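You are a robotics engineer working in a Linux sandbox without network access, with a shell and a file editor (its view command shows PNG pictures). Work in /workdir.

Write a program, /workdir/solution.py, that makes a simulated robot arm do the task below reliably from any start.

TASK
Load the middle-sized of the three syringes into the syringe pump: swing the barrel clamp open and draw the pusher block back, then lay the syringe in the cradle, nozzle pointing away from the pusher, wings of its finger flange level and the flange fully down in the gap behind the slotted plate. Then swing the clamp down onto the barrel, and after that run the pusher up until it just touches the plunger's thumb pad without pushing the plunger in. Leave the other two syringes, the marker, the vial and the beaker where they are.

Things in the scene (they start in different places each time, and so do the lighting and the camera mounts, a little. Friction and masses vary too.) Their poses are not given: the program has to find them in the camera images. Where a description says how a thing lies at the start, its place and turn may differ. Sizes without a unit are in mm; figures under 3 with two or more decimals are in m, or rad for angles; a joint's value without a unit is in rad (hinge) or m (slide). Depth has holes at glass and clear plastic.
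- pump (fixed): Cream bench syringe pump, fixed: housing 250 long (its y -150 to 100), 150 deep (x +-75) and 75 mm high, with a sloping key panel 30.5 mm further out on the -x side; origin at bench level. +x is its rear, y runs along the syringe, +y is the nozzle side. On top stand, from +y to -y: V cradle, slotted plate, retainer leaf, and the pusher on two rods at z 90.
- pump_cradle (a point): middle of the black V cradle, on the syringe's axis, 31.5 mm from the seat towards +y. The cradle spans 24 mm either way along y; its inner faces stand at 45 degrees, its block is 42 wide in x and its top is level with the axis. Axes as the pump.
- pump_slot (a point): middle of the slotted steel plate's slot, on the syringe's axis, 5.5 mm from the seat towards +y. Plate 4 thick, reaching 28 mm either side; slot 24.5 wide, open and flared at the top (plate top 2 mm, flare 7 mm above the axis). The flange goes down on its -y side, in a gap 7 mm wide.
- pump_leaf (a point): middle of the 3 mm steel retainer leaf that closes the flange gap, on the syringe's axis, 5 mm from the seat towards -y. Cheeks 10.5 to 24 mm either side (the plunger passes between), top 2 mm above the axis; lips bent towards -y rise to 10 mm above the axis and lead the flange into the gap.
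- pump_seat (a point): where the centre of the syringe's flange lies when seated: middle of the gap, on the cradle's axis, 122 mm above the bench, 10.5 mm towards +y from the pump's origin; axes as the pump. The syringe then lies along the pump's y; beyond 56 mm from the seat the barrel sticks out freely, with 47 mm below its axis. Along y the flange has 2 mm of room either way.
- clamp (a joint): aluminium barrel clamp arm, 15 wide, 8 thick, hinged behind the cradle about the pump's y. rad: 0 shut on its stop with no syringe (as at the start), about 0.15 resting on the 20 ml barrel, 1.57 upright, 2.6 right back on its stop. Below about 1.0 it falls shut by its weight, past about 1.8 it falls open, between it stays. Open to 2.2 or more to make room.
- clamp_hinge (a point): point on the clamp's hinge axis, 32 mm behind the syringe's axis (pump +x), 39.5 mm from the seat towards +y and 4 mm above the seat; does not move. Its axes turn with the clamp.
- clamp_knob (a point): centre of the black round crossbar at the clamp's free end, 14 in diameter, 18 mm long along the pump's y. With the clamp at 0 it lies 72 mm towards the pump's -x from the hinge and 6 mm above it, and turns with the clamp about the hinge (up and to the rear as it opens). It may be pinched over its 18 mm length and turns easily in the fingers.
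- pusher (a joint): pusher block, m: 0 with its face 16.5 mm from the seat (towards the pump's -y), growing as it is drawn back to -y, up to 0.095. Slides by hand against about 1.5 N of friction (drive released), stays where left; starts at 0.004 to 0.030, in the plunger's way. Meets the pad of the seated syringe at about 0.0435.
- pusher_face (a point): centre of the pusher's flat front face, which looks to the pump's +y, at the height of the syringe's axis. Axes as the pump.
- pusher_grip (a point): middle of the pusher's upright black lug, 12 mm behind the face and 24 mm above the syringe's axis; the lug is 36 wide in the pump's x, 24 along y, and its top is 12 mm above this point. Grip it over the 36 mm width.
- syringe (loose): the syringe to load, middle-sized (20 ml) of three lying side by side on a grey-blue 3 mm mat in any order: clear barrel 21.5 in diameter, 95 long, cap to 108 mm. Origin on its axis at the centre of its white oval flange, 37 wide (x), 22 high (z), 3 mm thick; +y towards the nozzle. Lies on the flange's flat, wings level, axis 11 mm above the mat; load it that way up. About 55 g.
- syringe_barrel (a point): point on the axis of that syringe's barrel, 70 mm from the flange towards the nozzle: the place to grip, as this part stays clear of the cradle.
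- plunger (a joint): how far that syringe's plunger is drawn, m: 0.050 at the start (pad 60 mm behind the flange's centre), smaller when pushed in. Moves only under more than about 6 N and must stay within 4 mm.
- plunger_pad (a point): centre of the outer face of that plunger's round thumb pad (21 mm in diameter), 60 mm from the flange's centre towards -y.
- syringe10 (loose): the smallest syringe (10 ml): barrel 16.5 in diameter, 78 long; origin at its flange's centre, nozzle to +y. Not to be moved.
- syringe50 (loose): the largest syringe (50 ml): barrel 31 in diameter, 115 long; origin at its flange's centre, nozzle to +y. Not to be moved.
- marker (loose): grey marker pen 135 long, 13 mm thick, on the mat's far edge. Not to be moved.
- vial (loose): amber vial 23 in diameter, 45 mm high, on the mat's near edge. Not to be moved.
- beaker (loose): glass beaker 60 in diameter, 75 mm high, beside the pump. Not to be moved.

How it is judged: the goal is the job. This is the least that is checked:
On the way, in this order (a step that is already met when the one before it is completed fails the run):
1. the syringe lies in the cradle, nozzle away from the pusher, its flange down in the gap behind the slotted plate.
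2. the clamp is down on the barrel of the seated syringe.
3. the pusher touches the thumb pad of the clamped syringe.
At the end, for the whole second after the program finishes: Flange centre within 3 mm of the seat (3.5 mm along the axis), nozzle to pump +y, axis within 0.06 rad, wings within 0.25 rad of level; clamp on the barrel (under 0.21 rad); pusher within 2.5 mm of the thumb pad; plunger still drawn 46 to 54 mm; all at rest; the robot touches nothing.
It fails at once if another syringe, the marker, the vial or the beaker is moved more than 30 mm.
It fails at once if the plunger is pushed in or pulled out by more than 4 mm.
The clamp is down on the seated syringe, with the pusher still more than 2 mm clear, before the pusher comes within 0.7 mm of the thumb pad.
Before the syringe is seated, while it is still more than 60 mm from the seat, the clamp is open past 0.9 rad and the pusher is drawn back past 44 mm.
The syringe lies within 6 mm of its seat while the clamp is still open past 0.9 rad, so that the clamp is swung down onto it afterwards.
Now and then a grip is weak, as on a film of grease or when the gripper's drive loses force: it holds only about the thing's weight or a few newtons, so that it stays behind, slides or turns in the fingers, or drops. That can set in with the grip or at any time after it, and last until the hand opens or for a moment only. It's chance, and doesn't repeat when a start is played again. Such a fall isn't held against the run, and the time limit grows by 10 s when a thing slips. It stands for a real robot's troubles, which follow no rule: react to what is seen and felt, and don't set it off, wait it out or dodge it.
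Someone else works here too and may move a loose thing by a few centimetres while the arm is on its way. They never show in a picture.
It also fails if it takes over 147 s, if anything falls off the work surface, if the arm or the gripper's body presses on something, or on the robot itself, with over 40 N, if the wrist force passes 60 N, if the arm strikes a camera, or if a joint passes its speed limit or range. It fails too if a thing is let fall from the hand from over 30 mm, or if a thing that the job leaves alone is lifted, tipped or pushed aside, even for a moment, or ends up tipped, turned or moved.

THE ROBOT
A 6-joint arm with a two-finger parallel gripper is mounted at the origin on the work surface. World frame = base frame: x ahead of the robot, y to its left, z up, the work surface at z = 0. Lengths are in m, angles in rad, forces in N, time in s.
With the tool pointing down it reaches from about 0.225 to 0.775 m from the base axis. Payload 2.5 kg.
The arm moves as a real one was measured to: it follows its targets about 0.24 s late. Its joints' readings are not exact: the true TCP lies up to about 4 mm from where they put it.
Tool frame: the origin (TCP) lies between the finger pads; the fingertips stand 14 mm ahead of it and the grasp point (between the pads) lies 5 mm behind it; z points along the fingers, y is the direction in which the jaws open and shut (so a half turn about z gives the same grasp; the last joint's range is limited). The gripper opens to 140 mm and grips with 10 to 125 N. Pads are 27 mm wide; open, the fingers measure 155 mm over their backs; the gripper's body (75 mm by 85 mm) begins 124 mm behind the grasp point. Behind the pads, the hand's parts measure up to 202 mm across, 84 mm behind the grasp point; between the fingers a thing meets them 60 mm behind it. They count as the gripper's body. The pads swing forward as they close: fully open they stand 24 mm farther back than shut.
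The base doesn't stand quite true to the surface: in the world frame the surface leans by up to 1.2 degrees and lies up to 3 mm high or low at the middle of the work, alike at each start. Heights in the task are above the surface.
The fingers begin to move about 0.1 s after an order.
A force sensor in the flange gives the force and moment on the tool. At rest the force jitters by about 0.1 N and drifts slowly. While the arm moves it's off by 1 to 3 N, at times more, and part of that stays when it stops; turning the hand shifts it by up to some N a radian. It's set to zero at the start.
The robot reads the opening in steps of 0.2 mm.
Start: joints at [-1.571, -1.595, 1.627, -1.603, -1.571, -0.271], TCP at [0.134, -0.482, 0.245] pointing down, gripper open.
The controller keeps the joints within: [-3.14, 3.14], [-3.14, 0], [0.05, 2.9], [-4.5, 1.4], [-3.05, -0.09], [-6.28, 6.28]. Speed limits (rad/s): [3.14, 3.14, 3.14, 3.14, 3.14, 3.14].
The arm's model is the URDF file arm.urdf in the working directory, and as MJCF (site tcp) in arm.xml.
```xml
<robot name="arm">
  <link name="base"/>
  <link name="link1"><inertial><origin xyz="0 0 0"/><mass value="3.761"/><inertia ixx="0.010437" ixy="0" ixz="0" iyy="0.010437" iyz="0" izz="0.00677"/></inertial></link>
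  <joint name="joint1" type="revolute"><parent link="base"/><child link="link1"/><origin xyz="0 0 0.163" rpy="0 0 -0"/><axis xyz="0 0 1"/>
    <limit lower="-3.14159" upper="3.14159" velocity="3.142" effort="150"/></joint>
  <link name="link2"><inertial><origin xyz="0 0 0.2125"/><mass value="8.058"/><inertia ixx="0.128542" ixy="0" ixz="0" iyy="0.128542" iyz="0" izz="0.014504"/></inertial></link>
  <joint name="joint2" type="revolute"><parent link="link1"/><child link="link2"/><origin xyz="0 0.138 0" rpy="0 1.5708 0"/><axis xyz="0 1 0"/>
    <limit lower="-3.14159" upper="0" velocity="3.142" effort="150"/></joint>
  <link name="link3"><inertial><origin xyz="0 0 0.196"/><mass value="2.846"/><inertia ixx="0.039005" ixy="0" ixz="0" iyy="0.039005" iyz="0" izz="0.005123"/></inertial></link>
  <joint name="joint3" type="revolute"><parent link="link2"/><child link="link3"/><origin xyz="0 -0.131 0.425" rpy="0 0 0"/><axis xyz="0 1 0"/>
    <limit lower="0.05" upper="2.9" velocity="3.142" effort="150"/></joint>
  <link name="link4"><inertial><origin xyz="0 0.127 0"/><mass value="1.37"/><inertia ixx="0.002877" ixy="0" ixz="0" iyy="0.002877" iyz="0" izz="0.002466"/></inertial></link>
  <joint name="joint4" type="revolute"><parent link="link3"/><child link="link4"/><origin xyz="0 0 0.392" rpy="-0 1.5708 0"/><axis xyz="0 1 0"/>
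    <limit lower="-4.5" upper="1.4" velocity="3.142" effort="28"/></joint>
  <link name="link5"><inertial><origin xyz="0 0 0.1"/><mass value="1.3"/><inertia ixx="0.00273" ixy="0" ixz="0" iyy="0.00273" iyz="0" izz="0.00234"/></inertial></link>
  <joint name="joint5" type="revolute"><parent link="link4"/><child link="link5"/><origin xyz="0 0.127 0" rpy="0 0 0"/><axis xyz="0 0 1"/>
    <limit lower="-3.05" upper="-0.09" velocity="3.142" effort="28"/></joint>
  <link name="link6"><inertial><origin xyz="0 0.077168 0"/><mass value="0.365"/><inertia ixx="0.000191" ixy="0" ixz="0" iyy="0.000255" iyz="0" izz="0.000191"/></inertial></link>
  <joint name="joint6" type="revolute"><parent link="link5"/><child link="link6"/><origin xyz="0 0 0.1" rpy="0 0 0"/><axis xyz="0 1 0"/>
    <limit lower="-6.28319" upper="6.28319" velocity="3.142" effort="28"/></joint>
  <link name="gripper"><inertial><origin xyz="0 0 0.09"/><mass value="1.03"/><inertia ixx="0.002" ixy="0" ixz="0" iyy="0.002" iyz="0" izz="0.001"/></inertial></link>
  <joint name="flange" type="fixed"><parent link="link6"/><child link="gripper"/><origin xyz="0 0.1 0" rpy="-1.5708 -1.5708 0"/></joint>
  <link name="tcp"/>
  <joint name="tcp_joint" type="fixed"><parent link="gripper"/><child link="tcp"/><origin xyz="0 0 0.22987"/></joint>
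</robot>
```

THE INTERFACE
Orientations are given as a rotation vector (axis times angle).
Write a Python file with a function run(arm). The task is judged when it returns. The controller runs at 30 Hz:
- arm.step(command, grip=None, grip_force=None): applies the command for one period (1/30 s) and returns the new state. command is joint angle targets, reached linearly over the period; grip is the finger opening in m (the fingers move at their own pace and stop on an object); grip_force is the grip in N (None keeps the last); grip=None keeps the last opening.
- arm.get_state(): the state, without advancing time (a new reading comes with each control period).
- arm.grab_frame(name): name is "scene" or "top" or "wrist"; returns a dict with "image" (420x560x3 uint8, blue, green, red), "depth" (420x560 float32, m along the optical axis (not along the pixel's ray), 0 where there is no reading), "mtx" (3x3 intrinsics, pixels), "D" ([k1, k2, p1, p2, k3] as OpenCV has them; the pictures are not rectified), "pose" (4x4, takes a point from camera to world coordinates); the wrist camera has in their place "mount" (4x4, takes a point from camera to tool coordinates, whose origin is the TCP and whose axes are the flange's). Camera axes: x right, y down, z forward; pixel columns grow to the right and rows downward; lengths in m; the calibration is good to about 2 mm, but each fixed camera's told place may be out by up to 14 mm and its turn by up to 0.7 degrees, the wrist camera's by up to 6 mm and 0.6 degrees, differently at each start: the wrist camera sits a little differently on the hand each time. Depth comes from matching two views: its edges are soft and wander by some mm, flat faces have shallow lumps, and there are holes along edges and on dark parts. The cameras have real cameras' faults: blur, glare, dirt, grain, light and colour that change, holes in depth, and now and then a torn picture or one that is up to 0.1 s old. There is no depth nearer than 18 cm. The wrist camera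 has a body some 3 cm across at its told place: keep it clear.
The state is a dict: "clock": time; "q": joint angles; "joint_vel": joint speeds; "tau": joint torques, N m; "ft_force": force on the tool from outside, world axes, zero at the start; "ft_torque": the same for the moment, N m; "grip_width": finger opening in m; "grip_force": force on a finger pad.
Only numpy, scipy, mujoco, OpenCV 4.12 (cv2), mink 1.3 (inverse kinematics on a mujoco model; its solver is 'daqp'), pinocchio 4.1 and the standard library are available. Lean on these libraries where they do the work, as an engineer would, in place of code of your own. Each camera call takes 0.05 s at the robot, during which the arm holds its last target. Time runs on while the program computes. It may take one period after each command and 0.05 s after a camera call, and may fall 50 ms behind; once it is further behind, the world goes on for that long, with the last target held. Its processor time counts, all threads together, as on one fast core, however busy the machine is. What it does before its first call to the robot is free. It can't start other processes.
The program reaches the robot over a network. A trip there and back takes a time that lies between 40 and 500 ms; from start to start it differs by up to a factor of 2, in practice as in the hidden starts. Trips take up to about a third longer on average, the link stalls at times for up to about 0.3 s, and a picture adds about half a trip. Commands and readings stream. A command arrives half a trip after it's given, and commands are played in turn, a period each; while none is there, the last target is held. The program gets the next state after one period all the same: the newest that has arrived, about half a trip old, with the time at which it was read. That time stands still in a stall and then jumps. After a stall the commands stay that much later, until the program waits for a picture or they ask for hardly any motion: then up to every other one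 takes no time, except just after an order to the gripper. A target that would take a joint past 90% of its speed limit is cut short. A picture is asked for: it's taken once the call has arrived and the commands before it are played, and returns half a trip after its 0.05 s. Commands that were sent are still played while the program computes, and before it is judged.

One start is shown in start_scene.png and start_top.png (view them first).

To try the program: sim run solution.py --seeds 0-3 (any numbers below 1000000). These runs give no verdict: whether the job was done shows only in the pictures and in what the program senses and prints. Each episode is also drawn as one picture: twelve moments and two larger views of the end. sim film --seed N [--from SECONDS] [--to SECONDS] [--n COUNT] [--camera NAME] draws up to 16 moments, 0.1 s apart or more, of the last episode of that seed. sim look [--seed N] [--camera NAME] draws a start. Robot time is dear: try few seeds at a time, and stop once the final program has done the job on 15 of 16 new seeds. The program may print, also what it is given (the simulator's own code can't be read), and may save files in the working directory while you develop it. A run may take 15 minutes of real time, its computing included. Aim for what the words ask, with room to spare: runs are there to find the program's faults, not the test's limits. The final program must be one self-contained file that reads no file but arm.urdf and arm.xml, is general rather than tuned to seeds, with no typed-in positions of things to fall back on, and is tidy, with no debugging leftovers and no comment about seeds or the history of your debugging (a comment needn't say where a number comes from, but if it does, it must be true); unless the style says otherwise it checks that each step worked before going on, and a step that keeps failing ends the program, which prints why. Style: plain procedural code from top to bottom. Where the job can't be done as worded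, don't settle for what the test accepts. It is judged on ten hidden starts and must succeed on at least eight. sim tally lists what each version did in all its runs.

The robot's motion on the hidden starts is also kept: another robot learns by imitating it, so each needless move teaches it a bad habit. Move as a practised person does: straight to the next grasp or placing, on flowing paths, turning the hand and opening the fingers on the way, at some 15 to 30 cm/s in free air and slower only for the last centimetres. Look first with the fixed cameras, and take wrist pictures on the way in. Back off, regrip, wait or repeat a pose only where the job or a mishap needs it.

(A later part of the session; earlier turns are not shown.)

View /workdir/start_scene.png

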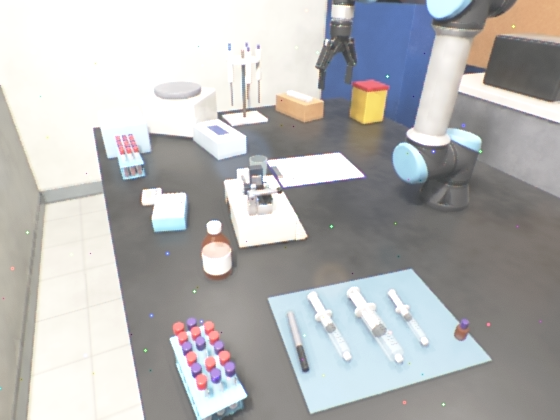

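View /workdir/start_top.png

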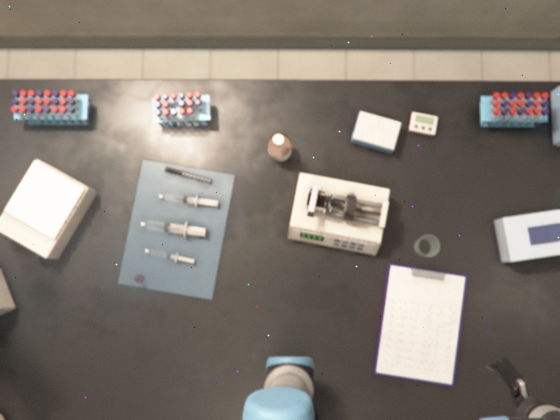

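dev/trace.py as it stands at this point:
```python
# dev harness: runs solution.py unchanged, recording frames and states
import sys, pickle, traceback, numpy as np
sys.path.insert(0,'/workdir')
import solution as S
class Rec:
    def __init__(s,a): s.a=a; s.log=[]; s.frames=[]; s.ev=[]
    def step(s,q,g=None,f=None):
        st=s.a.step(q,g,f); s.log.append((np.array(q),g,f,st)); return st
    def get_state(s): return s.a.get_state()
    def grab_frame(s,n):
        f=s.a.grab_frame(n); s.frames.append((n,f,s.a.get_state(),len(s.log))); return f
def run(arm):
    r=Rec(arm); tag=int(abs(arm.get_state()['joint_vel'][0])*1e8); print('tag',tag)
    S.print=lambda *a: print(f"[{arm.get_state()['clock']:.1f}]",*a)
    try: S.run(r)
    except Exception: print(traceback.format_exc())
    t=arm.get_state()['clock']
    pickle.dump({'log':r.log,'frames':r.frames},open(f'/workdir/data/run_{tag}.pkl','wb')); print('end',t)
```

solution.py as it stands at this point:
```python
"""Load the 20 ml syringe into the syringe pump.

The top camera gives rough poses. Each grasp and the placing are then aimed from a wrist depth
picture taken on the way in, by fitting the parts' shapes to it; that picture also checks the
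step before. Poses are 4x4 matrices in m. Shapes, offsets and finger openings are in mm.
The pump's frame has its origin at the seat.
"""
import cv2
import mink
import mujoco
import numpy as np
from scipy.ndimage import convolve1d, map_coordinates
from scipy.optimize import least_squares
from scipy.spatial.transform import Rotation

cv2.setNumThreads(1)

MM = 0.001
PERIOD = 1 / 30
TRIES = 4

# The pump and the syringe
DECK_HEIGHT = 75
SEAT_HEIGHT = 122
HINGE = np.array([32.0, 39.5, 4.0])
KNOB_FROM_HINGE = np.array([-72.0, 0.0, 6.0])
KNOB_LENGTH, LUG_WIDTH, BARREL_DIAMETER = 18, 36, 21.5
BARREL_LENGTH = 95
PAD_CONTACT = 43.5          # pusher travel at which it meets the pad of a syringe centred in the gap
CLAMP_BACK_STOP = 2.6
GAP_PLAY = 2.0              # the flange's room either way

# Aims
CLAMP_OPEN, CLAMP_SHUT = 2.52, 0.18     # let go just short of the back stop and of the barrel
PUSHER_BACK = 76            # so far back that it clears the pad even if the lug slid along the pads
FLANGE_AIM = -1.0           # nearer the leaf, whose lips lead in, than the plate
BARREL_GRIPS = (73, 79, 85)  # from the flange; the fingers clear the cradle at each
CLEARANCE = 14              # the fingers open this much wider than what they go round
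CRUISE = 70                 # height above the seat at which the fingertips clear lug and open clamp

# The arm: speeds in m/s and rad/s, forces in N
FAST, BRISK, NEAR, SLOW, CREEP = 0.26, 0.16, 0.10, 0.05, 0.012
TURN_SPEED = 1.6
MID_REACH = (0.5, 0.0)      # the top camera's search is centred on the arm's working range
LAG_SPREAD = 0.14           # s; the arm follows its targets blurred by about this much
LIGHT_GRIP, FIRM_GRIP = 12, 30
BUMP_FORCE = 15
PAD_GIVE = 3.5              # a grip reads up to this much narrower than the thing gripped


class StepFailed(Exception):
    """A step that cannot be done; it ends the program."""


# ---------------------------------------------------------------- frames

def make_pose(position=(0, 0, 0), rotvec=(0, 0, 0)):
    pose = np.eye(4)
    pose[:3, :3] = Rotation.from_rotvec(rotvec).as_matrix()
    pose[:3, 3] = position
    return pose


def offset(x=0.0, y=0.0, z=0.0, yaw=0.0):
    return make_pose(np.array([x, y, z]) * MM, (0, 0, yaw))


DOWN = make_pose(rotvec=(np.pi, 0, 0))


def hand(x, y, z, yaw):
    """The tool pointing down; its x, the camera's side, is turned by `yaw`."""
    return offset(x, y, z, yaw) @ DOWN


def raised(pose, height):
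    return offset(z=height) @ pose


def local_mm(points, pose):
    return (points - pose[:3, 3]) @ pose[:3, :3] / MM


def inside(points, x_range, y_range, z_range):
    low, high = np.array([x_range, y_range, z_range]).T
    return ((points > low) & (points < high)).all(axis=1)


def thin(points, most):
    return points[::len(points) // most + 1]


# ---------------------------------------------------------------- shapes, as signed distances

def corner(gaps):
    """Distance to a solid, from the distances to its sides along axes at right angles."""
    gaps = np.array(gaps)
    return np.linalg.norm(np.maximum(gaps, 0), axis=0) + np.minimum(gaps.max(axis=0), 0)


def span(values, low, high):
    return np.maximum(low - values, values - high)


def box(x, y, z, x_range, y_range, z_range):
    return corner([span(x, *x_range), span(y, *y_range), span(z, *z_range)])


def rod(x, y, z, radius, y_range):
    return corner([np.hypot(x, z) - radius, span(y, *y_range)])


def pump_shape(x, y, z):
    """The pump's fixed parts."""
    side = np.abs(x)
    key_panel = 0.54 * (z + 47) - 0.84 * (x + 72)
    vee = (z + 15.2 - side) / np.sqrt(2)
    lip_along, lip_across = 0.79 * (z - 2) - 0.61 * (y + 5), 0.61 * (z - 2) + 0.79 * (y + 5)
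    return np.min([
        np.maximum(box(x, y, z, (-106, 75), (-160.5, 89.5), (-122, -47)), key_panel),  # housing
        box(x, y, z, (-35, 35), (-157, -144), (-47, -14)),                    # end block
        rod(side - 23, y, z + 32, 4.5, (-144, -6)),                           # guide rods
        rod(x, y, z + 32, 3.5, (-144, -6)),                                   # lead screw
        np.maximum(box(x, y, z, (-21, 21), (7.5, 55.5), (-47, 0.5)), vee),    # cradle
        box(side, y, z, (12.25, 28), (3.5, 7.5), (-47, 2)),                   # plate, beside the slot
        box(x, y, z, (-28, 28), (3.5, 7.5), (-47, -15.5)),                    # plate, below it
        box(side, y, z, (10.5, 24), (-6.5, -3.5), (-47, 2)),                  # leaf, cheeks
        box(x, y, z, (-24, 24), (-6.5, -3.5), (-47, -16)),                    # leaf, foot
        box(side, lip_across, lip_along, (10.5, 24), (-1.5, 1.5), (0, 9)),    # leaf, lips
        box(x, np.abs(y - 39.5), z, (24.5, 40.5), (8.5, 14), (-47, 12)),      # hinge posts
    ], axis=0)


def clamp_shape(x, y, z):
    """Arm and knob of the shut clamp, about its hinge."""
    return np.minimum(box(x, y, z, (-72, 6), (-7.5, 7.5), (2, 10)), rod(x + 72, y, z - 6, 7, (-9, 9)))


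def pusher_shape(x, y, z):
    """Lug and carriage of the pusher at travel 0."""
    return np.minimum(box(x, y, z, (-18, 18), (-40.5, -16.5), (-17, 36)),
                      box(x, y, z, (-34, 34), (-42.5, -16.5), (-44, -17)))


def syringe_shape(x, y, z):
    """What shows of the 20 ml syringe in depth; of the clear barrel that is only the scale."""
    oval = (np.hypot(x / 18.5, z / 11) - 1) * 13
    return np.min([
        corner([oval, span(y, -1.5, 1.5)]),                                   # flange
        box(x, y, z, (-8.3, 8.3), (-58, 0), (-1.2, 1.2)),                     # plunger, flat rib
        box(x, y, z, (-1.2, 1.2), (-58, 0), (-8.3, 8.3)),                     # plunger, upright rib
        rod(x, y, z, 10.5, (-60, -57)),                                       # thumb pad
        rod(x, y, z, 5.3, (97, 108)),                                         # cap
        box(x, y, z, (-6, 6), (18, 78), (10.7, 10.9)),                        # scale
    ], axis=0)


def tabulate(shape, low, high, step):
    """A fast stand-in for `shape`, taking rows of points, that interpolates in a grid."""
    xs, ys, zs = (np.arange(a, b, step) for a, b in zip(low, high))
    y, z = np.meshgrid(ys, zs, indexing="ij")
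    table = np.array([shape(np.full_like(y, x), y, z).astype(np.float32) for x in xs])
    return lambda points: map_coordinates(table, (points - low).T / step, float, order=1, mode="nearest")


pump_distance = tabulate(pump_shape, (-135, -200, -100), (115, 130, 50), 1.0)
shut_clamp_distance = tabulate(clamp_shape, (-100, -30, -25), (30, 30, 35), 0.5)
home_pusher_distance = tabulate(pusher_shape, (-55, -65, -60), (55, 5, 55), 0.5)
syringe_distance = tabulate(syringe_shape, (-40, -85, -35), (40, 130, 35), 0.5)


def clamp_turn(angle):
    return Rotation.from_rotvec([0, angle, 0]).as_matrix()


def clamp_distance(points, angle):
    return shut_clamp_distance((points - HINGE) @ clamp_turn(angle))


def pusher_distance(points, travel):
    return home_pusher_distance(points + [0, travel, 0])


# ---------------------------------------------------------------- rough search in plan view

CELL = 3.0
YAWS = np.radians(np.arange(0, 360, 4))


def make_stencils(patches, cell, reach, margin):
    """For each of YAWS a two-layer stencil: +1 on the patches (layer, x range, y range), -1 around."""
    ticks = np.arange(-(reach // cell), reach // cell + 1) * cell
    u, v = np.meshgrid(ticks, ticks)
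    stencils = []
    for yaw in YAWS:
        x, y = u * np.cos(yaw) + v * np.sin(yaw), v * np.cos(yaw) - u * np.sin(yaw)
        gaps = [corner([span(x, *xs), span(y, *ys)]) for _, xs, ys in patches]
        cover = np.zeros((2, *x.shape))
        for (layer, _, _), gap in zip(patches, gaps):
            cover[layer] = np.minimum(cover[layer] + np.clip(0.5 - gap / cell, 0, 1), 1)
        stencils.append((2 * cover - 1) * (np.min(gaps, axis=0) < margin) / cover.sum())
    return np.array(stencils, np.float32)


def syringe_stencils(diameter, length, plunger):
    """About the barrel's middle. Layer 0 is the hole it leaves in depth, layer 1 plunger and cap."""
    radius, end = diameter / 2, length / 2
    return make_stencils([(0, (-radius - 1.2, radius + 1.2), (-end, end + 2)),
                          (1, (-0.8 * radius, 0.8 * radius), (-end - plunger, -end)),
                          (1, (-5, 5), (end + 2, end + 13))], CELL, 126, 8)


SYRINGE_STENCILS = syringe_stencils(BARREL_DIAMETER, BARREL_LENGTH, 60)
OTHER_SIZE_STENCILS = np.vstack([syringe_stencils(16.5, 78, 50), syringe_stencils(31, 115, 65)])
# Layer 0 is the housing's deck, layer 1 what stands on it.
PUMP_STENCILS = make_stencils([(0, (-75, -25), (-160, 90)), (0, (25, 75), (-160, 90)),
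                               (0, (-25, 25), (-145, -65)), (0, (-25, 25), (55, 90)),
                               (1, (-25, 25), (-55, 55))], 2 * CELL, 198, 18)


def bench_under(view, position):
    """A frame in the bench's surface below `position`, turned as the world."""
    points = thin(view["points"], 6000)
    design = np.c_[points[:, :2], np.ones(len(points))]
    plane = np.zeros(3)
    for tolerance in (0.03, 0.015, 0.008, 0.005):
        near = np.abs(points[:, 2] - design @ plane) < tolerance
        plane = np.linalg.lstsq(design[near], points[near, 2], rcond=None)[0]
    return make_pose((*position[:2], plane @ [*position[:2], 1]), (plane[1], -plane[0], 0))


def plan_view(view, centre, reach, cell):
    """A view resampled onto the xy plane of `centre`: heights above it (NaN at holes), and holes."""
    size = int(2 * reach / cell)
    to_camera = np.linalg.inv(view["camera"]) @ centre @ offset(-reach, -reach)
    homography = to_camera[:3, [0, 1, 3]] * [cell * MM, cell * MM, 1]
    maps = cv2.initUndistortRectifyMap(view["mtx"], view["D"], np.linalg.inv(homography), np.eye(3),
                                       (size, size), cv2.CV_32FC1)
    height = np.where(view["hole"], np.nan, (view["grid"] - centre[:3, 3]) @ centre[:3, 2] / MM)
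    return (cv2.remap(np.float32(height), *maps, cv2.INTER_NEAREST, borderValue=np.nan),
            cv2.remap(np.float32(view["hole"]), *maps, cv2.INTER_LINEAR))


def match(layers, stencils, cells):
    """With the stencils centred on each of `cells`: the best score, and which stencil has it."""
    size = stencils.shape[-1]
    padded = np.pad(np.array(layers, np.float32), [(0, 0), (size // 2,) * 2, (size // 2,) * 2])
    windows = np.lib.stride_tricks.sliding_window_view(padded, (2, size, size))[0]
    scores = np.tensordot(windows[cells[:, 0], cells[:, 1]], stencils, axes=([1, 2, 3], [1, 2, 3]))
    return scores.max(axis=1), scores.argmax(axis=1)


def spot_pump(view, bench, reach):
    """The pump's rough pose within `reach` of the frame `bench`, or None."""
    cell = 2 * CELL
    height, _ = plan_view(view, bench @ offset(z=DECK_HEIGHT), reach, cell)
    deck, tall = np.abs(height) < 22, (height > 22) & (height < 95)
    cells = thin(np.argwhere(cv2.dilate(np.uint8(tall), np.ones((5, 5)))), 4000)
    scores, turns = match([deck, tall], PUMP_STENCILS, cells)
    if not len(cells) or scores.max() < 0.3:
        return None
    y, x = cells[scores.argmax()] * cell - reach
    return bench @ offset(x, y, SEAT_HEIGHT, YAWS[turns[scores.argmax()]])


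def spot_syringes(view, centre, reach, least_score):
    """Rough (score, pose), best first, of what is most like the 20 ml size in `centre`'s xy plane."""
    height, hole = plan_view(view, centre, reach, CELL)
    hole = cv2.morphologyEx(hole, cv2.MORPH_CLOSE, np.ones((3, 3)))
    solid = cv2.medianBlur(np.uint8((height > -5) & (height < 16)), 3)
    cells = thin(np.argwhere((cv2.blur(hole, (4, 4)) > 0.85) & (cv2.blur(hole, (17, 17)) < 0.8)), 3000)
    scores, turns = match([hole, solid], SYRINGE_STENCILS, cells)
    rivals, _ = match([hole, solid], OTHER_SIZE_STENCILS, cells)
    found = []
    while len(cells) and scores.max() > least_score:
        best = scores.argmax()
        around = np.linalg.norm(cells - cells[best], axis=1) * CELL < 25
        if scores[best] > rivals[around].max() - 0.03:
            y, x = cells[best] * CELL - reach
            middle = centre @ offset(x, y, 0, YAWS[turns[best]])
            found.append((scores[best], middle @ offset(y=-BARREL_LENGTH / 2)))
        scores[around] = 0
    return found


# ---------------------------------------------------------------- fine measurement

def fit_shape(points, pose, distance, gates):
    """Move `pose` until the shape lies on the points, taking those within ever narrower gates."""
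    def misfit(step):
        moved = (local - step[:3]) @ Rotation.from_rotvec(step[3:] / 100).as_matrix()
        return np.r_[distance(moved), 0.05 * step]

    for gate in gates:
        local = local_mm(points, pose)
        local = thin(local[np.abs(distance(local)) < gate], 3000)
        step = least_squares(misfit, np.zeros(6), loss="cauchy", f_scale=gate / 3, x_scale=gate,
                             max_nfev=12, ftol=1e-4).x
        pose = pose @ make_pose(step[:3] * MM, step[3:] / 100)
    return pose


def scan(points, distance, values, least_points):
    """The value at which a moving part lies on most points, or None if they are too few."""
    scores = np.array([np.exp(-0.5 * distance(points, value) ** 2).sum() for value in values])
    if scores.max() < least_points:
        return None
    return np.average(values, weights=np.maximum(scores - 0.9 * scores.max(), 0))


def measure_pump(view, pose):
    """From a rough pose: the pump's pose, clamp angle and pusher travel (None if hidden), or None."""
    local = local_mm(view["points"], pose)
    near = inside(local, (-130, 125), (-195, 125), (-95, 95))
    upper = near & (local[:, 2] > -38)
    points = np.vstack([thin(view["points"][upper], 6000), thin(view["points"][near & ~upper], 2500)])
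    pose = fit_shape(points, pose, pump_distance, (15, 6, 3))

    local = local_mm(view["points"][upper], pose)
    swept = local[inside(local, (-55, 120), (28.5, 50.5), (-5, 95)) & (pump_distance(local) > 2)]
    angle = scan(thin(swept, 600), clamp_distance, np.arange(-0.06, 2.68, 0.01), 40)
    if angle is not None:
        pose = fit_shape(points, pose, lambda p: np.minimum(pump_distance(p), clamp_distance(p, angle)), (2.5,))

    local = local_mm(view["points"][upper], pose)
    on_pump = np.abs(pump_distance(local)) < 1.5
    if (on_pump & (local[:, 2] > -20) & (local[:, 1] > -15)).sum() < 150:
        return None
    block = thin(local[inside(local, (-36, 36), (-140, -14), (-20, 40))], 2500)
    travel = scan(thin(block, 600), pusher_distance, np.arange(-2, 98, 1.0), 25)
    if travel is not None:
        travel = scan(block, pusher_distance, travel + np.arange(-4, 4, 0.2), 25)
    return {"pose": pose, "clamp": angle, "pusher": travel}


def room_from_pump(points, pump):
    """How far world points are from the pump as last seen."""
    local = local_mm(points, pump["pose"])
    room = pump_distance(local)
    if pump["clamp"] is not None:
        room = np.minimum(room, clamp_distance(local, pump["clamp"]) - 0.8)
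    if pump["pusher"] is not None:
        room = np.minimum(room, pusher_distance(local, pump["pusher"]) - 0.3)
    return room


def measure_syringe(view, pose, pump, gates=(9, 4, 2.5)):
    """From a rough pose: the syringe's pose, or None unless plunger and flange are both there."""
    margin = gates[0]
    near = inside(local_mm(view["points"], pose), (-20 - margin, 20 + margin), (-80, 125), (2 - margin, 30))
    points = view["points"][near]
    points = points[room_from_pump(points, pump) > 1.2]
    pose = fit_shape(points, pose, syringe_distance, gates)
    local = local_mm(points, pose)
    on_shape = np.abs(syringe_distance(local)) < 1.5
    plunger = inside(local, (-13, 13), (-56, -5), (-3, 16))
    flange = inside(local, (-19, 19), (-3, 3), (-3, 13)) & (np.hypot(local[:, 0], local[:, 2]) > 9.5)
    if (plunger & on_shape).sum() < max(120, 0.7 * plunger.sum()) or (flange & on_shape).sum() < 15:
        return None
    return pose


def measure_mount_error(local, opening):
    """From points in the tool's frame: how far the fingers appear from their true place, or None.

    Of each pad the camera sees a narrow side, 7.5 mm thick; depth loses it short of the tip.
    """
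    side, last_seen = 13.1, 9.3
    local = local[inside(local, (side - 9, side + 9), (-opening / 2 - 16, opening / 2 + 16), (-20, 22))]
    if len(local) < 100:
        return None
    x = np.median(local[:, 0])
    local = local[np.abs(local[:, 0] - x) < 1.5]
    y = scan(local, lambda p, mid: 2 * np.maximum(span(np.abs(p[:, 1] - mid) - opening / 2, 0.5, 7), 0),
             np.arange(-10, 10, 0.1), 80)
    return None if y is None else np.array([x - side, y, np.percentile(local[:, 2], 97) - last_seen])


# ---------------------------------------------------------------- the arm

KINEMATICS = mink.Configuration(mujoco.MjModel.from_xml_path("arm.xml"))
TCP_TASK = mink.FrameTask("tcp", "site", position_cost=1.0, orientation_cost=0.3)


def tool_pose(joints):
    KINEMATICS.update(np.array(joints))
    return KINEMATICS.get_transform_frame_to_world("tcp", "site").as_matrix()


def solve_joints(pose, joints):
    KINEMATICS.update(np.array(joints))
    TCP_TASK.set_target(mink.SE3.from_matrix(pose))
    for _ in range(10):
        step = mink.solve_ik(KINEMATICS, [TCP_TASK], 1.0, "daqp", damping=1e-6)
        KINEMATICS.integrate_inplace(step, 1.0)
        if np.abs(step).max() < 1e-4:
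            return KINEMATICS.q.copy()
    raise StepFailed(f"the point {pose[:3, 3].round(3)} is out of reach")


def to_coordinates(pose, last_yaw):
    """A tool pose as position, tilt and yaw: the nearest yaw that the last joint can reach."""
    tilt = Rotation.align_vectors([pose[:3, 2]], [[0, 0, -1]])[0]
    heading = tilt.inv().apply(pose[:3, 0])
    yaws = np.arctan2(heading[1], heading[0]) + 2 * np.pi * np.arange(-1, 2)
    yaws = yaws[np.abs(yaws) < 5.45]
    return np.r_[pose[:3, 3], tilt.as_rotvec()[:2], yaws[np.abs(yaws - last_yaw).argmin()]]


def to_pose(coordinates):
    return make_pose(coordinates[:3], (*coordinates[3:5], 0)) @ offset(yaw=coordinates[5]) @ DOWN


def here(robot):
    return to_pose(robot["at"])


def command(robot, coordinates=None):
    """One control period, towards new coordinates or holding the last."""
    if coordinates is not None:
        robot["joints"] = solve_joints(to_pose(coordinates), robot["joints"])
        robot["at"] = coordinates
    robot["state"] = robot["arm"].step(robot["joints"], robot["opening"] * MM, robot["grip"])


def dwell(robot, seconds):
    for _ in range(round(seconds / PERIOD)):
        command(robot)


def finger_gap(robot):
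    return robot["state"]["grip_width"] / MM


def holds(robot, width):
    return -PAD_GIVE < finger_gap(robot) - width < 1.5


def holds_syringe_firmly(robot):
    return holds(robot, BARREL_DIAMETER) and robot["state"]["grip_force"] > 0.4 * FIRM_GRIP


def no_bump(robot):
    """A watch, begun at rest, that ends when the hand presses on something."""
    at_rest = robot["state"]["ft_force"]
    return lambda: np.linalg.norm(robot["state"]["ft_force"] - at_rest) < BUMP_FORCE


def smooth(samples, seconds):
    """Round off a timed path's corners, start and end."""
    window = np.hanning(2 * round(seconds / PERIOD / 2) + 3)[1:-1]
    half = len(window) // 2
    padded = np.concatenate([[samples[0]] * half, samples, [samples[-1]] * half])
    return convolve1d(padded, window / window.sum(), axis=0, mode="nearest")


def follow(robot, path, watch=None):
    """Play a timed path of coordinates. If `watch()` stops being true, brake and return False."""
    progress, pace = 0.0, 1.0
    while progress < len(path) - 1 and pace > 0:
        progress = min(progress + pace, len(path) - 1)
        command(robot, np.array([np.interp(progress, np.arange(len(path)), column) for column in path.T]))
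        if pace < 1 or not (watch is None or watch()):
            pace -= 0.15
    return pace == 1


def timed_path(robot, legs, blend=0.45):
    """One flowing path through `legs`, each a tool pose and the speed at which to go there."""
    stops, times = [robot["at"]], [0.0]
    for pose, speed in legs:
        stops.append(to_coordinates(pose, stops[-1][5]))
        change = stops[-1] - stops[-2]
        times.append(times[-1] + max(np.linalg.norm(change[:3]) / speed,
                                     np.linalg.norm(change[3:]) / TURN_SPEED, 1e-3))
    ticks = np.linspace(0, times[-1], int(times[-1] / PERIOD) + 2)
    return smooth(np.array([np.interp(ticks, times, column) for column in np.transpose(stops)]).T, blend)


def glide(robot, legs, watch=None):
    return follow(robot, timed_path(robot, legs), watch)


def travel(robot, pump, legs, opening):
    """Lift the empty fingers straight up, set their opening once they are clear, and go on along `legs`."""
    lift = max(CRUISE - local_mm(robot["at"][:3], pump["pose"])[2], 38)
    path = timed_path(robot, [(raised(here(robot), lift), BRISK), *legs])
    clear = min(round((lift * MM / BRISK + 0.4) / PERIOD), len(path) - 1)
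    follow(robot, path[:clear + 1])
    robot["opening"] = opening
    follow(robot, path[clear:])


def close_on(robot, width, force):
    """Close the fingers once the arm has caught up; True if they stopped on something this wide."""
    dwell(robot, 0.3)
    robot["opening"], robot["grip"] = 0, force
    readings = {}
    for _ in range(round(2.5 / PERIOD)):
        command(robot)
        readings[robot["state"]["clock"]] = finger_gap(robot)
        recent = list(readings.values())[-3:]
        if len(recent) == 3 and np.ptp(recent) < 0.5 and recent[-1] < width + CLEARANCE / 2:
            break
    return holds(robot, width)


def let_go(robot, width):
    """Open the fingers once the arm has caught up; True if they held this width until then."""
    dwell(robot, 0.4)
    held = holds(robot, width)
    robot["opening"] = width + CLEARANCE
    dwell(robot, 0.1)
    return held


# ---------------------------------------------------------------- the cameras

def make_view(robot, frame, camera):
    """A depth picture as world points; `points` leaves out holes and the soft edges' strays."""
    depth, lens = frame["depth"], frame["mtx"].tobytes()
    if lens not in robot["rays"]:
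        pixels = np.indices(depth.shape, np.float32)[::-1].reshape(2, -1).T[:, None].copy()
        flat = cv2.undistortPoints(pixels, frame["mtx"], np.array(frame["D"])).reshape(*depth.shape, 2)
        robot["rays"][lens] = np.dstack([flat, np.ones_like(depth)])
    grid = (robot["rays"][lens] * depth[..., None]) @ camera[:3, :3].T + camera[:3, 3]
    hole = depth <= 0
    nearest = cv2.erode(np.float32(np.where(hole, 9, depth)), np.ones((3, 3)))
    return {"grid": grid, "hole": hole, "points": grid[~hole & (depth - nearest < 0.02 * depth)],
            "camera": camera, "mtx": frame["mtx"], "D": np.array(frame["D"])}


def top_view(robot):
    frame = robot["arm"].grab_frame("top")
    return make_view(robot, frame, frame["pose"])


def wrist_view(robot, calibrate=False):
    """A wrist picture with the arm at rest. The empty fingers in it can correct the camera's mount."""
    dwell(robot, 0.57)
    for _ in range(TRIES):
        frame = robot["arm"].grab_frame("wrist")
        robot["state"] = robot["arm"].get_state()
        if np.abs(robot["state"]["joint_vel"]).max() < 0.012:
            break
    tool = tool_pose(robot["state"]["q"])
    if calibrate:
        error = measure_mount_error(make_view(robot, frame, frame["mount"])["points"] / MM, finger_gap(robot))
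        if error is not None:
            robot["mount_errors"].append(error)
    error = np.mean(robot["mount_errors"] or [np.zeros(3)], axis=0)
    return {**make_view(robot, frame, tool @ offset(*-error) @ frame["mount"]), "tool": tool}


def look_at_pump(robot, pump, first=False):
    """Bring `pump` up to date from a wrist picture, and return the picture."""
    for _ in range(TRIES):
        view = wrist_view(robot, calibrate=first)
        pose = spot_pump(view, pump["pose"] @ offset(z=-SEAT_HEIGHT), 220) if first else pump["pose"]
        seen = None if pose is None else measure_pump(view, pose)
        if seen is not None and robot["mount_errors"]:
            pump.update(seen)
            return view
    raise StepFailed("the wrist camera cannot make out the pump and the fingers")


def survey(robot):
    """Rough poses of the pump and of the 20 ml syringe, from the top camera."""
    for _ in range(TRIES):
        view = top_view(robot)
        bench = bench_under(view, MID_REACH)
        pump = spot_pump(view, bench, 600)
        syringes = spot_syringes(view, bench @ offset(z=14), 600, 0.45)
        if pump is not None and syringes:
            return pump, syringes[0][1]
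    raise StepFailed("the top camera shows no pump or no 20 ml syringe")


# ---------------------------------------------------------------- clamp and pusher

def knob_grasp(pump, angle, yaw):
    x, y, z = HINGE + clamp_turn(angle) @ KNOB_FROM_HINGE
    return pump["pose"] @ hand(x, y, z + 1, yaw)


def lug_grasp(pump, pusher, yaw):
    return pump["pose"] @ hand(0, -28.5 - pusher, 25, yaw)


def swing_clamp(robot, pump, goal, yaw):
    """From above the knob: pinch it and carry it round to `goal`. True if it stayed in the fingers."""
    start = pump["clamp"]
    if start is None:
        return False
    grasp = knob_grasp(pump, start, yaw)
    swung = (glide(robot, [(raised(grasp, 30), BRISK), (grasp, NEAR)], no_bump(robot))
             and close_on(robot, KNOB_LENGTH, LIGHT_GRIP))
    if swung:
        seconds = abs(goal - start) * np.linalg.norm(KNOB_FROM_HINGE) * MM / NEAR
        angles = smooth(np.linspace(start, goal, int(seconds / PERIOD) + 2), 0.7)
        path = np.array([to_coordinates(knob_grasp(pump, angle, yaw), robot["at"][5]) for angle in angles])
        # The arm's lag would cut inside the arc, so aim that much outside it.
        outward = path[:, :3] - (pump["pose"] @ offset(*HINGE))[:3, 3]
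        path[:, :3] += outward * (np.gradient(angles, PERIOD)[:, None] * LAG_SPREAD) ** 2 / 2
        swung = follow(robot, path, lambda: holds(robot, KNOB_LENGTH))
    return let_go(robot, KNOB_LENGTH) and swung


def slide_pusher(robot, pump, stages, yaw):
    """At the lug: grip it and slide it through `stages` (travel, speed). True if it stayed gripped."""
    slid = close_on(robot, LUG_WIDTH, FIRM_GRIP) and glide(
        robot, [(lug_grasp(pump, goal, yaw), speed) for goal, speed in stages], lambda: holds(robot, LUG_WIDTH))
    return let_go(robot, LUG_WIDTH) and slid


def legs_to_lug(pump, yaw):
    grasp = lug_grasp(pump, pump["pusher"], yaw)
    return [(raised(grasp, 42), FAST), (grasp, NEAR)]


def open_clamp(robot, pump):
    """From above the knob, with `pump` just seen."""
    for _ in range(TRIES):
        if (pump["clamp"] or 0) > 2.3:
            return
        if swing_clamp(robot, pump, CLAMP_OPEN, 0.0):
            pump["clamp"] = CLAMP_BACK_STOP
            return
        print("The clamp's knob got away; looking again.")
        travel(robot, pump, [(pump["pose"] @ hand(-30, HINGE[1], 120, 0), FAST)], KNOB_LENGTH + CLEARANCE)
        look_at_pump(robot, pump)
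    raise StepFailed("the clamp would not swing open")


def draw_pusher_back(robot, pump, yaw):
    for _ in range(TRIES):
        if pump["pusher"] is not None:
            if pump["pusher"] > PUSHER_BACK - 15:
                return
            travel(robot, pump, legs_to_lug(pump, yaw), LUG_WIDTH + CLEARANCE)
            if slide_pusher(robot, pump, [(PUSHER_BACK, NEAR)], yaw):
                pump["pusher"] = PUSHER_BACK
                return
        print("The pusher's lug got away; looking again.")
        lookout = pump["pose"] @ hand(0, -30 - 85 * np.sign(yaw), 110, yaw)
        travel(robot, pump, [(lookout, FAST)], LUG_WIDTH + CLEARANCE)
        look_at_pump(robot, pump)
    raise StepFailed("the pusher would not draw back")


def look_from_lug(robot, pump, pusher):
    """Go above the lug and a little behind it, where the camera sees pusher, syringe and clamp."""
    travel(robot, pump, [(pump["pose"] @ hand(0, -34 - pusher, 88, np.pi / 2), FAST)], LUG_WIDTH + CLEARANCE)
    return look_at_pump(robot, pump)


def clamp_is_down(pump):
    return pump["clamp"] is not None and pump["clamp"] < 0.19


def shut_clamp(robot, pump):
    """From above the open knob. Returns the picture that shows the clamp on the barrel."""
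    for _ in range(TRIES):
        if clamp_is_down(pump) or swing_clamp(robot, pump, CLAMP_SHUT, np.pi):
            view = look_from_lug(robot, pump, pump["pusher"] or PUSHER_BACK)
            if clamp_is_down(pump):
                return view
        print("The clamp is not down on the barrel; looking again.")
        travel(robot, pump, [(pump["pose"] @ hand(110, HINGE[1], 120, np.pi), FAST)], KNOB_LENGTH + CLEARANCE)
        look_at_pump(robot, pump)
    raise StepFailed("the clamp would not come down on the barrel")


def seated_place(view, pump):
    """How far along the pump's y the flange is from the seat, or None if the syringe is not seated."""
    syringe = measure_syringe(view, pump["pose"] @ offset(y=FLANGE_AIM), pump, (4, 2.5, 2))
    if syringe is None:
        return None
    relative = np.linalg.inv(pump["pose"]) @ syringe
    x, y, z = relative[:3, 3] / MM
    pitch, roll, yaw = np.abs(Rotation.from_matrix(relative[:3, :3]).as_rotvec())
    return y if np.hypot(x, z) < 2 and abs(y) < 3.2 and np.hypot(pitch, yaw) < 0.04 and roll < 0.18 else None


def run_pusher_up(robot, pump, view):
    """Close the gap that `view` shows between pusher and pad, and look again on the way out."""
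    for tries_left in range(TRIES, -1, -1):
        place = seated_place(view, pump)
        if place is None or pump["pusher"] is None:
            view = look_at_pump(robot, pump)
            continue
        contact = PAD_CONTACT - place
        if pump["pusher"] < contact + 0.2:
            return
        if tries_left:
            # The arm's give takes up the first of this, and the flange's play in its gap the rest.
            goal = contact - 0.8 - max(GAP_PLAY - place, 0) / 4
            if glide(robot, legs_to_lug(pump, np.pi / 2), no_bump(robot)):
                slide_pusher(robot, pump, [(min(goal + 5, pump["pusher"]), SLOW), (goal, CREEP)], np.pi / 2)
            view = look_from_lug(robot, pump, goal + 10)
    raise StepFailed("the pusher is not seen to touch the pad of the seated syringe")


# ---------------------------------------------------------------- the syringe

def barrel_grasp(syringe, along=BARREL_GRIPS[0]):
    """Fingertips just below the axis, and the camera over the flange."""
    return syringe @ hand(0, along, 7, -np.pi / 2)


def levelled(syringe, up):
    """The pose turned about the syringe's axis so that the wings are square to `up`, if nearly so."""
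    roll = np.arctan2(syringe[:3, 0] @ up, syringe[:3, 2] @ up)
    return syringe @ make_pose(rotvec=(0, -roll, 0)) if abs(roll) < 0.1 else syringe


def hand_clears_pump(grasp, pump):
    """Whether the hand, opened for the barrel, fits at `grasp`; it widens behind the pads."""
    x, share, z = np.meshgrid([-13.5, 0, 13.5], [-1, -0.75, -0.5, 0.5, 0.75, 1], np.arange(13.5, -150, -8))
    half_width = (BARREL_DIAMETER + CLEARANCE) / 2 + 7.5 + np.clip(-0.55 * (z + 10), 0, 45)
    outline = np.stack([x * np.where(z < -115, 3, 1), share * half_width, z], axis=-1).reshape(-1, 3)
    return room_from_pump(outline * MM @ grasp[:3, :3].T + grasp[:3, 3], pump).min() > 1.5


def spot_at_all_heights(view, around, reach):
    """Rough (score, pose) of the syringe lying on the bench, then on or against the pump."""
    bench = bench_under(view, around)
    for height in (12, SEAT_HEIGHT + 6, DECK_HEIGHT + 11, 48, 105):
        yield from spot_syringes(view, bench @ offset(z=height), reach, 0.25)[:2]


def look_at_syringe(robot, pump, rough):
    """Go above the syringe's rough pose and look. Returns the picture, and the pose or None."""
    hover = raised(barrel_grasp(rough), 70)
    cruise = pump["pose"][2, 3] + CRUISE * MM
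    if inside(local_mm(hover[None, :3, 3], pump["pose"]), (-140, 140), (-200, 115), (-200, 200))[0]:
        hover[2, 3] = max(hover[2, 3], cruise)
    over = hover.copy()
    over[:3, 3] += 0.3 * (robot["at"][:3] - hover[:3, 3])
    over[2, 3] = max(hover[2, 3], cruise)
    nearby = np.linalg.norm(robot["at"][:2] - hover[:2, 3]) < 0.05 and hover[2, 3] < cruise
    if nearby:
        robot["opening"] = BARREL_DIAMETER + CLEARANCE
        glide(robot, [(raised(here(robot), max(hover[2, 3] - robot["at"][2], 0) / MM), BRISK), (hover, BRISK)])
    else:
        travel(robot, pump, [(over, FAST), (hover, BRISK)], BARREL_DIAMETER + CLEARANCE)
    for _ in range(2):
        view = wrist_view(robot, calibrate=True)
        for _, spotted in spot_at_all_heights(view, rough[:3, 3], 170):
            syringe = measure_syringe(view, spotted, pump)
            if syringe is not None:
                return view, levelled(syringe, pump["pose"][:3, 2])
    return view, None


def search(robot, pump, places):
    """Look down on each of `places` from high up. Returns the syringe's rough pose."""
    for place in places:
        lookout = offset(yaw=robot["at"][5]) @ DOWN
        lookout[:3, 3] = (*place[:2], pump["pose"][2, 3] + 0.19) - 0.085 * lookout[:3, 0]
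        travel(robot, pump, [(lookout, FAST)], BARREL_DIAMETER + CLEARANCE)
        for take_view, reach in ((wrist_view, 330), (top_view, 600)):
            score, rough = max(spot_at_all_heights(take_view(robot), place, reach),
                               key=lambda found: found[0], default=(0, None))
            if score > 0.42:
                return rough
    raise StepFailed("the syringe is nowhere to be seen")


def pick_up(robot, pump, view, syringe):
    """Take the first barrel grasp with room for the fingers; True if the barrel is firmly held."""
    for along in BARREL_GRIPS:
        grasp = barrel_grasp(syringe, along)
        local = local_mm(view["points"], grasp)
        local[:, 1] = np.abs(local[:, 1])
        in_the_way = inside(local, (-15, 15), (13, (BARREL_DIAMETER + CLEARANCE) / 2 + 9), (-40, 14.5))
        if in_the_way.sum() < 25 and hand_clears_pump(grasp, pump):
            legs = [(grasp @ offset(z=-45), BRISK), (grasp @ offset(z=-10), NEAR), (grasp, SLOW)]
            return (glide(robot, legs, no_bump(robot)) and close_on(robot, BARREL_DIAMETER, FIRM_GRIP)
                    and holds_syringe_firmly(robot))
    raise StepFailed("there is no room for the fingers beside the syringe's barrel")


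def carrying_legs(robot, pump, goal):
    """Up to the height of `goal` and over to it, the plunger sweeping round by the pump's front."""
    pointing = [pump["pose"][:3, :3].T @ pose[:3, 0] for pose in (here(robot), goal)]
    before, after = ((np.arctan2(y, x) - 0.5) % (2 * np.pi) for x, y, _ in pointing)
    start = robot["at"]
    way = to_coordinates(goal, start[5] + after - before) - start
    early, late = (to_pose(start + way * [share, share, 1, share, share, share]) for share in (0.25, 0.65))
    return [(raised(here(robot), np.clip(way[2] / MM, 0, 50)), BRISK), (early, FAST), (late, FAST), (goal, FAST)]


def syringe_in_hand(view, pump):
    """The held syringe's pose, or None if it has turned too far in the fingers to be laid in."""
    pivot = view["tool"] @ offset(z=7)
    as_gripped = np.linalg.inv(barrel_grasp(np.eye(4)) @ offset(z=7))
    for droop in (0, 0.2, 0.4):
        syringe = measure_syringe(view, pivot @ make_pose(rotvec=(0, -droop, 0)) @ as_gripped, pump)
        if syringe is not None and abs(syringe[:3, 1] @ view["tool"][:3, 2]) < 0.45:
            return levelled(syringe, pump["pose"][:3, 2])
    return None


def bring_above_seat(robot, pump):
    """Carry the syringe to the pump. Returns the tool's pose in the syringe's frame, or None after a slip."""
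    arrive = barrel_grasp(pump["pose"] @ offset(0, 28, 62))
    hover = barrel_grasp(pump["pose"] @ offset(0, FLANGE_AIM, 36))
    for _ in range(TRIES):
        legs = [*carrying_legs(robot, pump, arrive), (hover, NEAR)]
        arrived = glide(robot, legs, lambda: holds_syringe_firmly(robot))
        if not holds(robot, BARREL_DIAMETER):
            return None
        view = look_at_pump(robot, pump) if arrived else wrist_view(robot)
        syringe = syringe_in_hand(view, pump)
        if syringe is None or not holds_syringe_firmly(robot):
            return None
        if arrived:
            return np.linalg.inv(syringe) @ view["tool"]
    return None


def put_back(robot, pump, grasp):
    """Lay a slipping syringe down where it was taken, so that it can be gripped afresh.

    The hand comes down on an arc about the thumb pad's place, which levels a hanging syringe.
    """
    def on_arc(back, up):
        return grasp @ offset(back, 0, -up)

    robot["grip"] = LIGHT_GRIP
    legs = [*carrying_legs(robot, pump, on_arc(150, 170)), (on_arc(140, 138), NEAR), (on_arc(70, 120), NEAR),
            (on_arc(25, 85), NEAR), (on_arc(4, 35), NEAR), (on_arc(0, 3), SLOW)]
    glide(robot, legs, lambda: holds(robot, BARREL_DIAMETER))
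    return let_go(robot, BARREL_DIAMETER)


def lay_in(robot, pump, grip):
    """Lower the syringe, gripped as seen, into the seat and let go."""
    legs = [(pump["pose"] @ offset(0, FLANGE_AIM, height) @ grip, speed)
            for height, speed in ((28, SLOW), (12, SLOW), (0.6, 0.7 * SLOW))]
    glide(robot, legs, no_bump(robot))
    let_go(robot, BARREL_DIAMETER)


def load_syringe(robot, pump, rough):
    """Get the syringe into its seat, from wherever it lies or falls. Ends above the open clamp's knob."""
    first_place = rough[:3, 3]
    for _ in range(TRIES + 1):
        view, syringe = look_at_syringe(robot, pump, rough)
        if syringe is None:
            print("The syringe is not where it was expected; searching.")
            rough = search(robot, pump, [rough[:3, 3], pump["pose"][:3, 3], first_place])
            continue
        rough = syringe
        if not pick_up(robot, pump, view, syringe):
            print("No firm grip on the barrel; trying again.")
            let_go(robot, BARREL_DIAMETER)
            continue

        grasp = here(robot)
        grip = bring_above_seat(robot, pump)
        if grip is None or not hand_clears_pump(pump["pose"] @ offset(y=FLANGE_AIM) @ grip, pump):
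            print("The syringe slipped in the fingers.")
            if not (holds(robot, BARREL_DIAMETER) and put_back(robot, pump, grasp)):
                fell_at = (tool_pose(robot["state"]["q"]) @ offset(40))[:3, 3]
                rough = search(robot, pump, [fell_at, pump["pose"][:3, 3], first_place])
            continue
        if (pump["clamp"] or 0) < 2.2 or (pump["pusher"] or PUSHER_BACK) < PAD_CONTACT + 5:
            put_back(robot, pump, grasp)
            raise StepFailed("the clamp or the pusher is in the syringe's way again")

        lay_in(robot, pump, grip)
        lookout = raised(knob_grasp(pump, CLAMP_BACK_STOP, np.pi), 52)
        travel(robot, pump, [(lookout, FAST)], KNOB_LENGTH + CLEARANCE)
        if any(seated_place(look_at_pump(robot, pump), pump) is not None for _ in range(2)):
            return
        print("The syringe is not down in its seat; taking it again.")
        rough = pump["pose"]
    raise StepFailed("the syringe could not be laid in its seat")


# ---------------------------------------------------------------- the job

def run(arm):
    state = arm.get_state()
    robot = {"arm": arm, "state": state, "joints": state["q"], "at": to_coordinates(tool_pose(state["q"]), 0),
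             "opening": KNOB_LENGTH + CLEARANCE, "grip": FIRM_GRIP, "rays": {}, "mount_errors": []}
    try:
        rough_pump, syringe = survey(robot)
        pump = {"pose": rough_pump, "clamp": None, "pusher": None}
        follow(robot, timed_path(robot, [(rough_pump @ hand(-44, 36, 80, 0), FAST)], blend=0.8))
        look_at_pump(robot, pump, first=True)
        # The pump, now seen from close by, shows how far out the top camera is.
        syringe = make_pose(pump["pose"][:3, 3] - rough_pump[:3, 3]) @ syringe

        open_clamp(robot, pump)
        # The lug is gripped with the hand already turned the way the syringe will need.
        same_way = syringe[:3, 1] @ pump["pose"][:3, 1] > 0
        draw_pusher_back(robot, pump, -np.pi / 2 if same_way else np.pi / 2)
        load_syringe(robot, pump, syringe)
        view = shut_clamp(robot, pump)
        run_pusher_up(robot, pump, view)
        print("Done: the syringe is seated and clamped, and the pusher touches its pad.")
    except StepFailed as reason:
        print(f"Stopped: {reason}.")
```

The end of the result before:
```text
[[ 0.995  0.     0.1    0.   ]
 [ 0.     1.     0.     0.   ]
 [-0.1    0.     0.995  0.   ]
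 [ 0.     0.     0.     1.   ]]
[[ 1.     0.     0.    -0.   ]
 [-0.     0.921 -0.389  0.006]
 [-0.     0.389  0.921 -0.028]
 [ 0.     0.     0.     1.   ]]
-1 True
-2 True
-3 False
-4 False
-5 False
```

```bash
cd /workdir; python3 - <<'E'
s=open('solution.py').read()
s=s.replace("make_pose(rotvec=(0, -roll, 0))","make_pose(rotvec=(0, roll, 0))")
s=s.replace("BARREL_GRIPS = (73, 79, 85)","BARREL_GRIPS = (75, 81, 87)")
s=s.replace("pump).min() > 1.5","pump).min() > 0.8")
s=s.replace('''    lift = max(CRUISE - local_mm(robot["at"][:3], pump["pose"])[2], 38)
''','''    height = local_mm(robot["at"][:3], pump["pose"])[2]
    lift = max(CRUISE - height, 38) if height < CRUISE + 15 else 0
''')
open('solution.py','w').write(s)
E
cat > dev/trace.py <<'E'
# dev harness: runs solution.py unchanged, recording frames and states
import sys, pickle, traceback, numpy as np
sys.path.insert(0,'/workdir')
import solution as S
from scipy.spatial.transform import Rotation as R
np.set_printoptions(suppress=True,linewidth=200)
FAULT=globals().get('FAULT')
class Rec:
    def __init__(s,a): s.a=a; s.log=[]; s.frames=[]; s.hook=None
    def step(s,q,g=None,f=None):
        if s.hook: g,f=s.hook(g,f)
        st=s.a.step(q,g,f); s.log.append((np.array(q),g,f,st)); return st
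    def get_state(s): return s.a.get_state()
    def grab_frame(s,n):
        f=s.a.grab_frame(n); s.frames.append((n,f,s.a.get_state(),len(s.log))); return f
def run(arm,setup=None):
    r=Rec(arm); tag=int(abs(arm.get_state()['joint_vel'][0])*1e8); print('tag',tag)
    P=S.print=lambda *a: print(f"[{arm.get_state()['clock']:.1f}]",*a)
    rd=lambda v,n=2: None if v is None else round(float(v),n)
    def wrap(name,fn):
        o=getattr(S,name)
        def w(*a,**k):
            x=o(*a,**k); fn(x,*a); return x
        setattr(S,name,w)
    def ms(x,view,pose,pump,*g):
        if x is None: return P('  syringe none')
        E=np.linalg.inv(pump['pose'])@x
        if abs(E[:3,3]).max()<.06: P('  syr/pump',(E[:3,3]*1e3).round(2),R.from_matrix(E[:3,:3]).as_rotvec().round(3),'clamp',rd(pump['clamp'],3),'pusher',rd(pump['pusher']),'gap',rd((pump['pusher'] or 0)-43.5+E[1,3]*1e3))
    wrap('measure_syringe',ms)
    wrap('measure_mount_error',lambda x,*a:P('  mount',None if x is None else x.round(1)))
    wrap('lay_in',lambda x,rb,pump,g:P('  grip',(g[:3,3]*1e3).round(1),R.from_matrix((g@np.linalg.inv(S.barrel_grasp(np.eye(4))))[:3,:3]).as_rotvec().round(3)))
    wrap('look_at_syringe',lambda x,rb,pump,ro:P('  moved',None if x[1] is None else (S.local_mm(x[1][:3,3],ro).round(0),np.degrees(R.from_matrix((np.linalg.inv(ro)@x[1])[:3,:3]).as_rotvec()).round(0))))
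    if setup: setup(r,S)
    try: S.run(r)
    except Exception: print(traceback.format_exc())
    print('pics',len(r.frames))
    pickle.dump({'log':r.log,'frames':r.frames},open(f'/workdir/data/run_{tag}.pkl','wb'))
E
sim run dev/trace.py --seeds 2-5
```

```text
seed 2: ran (46.61 s, 1.17 s of it while the program computed)
  peaks (forces smoothed over 0.04 s; joint_speed as a share of its limit): {'wrist_N': 19.86, 'joint_speed': 0.55}
  printed:
    tag 104439
    [5.0]   mount [-3.5 -0.4  0.1]
    [18.7]   mount [-3.5 -0.3 -0.2]
    [18.8]   moved (array([-4.,  1., -1.]), array([ 0., -0., -3.]))
    [25.9]   syr/pump [-0.05 -1.79 35.89] [-0.001 -0.006 -0.009] clamp 2.6 pusher 75.45 gap 30.16
    [27.6]   grip [-0.  75.1  7. ] [-0.003 -0.002  0.005]
    [31.0]   syr/pump [ 0.26 -1.56  0.26] [-0.005  0.07  -0.002] clamp 2.599 pusher 75.74 gap 30.68
    [39.0]   syr/pump [-0.03 -1.3   0.32] [-0.002  0.077  0.013] clamp 0.146 pusher 75.39 gap 30.6
    [45.1]   syr/pump [ 0.25 -0.93  0.41] [-0.004  0.079  0.006] clamp 0.142 pusher 43.83 gap -0.6
    [45.1] Done: the syringe is seated and clamped, and the pusher touches its pad.
    pics 7
seed 3: ran (31.66 s, 0.68 s of it while the program computed)
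  peaks (forces smoothed over 0.04 s; joint_speed as a share of its limit): {'wrist_N': 12.4, 'joint_speed': 0.44}
  printed:
    tag 142720
    [5.0]   mount [ 0.8 -1.8 -2.3]
    [19.3]   mount [ 0.9 -1.7 -2.6]
    [19.4]   moved (array([-1.,  1.,  3.]), array([ 0.,  1., -2.]))
    [25.6]   syr/pump [ 0.16 -1.38 35.47] [ 0.006 -0.008 -0.009] clamp 2.596 pusher 10.82 gap -34.06
    [29.8] Stopped: the clamp or the pusher is in the syringe's way again.
    pics 4
seed 4: ran (48.05 s, 1.02 s of it while the program computed)
  peaks (forces smoothed over 0.04 s; joint_speed as a share of its limit): {'wrist_N': 10.9, 'joint_speed': 0.61}
  printed:
    tag 56350
    [5.2]   mount [ 1.7 -1.5  4.6]
    [19.8]   mount [ 1.7 -1.6  3.7]
    [20.0]   moved (array([ 3., 12., -2.]), array([ 0., -0.,  2.]))
    [27.0]   syr/pump [-0.72 -2.51 35.62] [-0.002  0.006 -0.002] clamp 2.595 pusher 76.69 gap 30.68
    [28.7]   grip [ 0.3 75.7  7.1] [-0.001  0.007 -0.001]
    [32.0]   syr/pump [ 0.01 -0.58  0.42] [-0.003  0.05  -0.002] clamp 2.594 pusher 76.13 gap 32.04
    [40.2]   syr/pump [ 0.47 -0.52  0.59] [-0.001  0.029  0.003] clamp 0.149 pusher 76.53 gap 32.51
    [46.5]   syr/pump [0.05 0.02 0.5 ] [-0.004  0.081 -0.002] clamp 0.15 pusher 42.91 gap -0.57
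    [46.5] Done: the syringe is seated and clamped, and the pusher touches its pad.
    pics 7
seed 5: ran (33.22 s, 0.68 s of it while the program computed)
  peaks (forces smoothed over 0.04 s; joint_speed as a share of its limit): {'wrist_N': 17.17, 'joint_speed': 0.44}
  printed:
    tag 32218
    [5.4]   mount [ 5.4 -0.1  2.1]
    [20.1]   mount [ 5.3 -0.1  1.6]
    [20.2]   moved (array([ 2., -5.,  1.]), array([-0.,  0.,  0.]))
    [26.4]   syr/pump [-0.33 -1.43 35.17] [0.004 0.004 0.002] clamp 2.598 pusher 11.32 gap -33.61
    [31.4] Stopped: the clamp or the pusher is in the syringe's way again.
    pics 4
seed 2 drawn, picture: /workdir/pics/film_27_2.png
seed 3 drawn, picture: /workdir/pics/film_27_3.png
seed 4 drawn, picture: /workdir/pics/film_27_4.png
seed 5 drawn, picture: /workdir/pics/film_27_5.png
4 run
```

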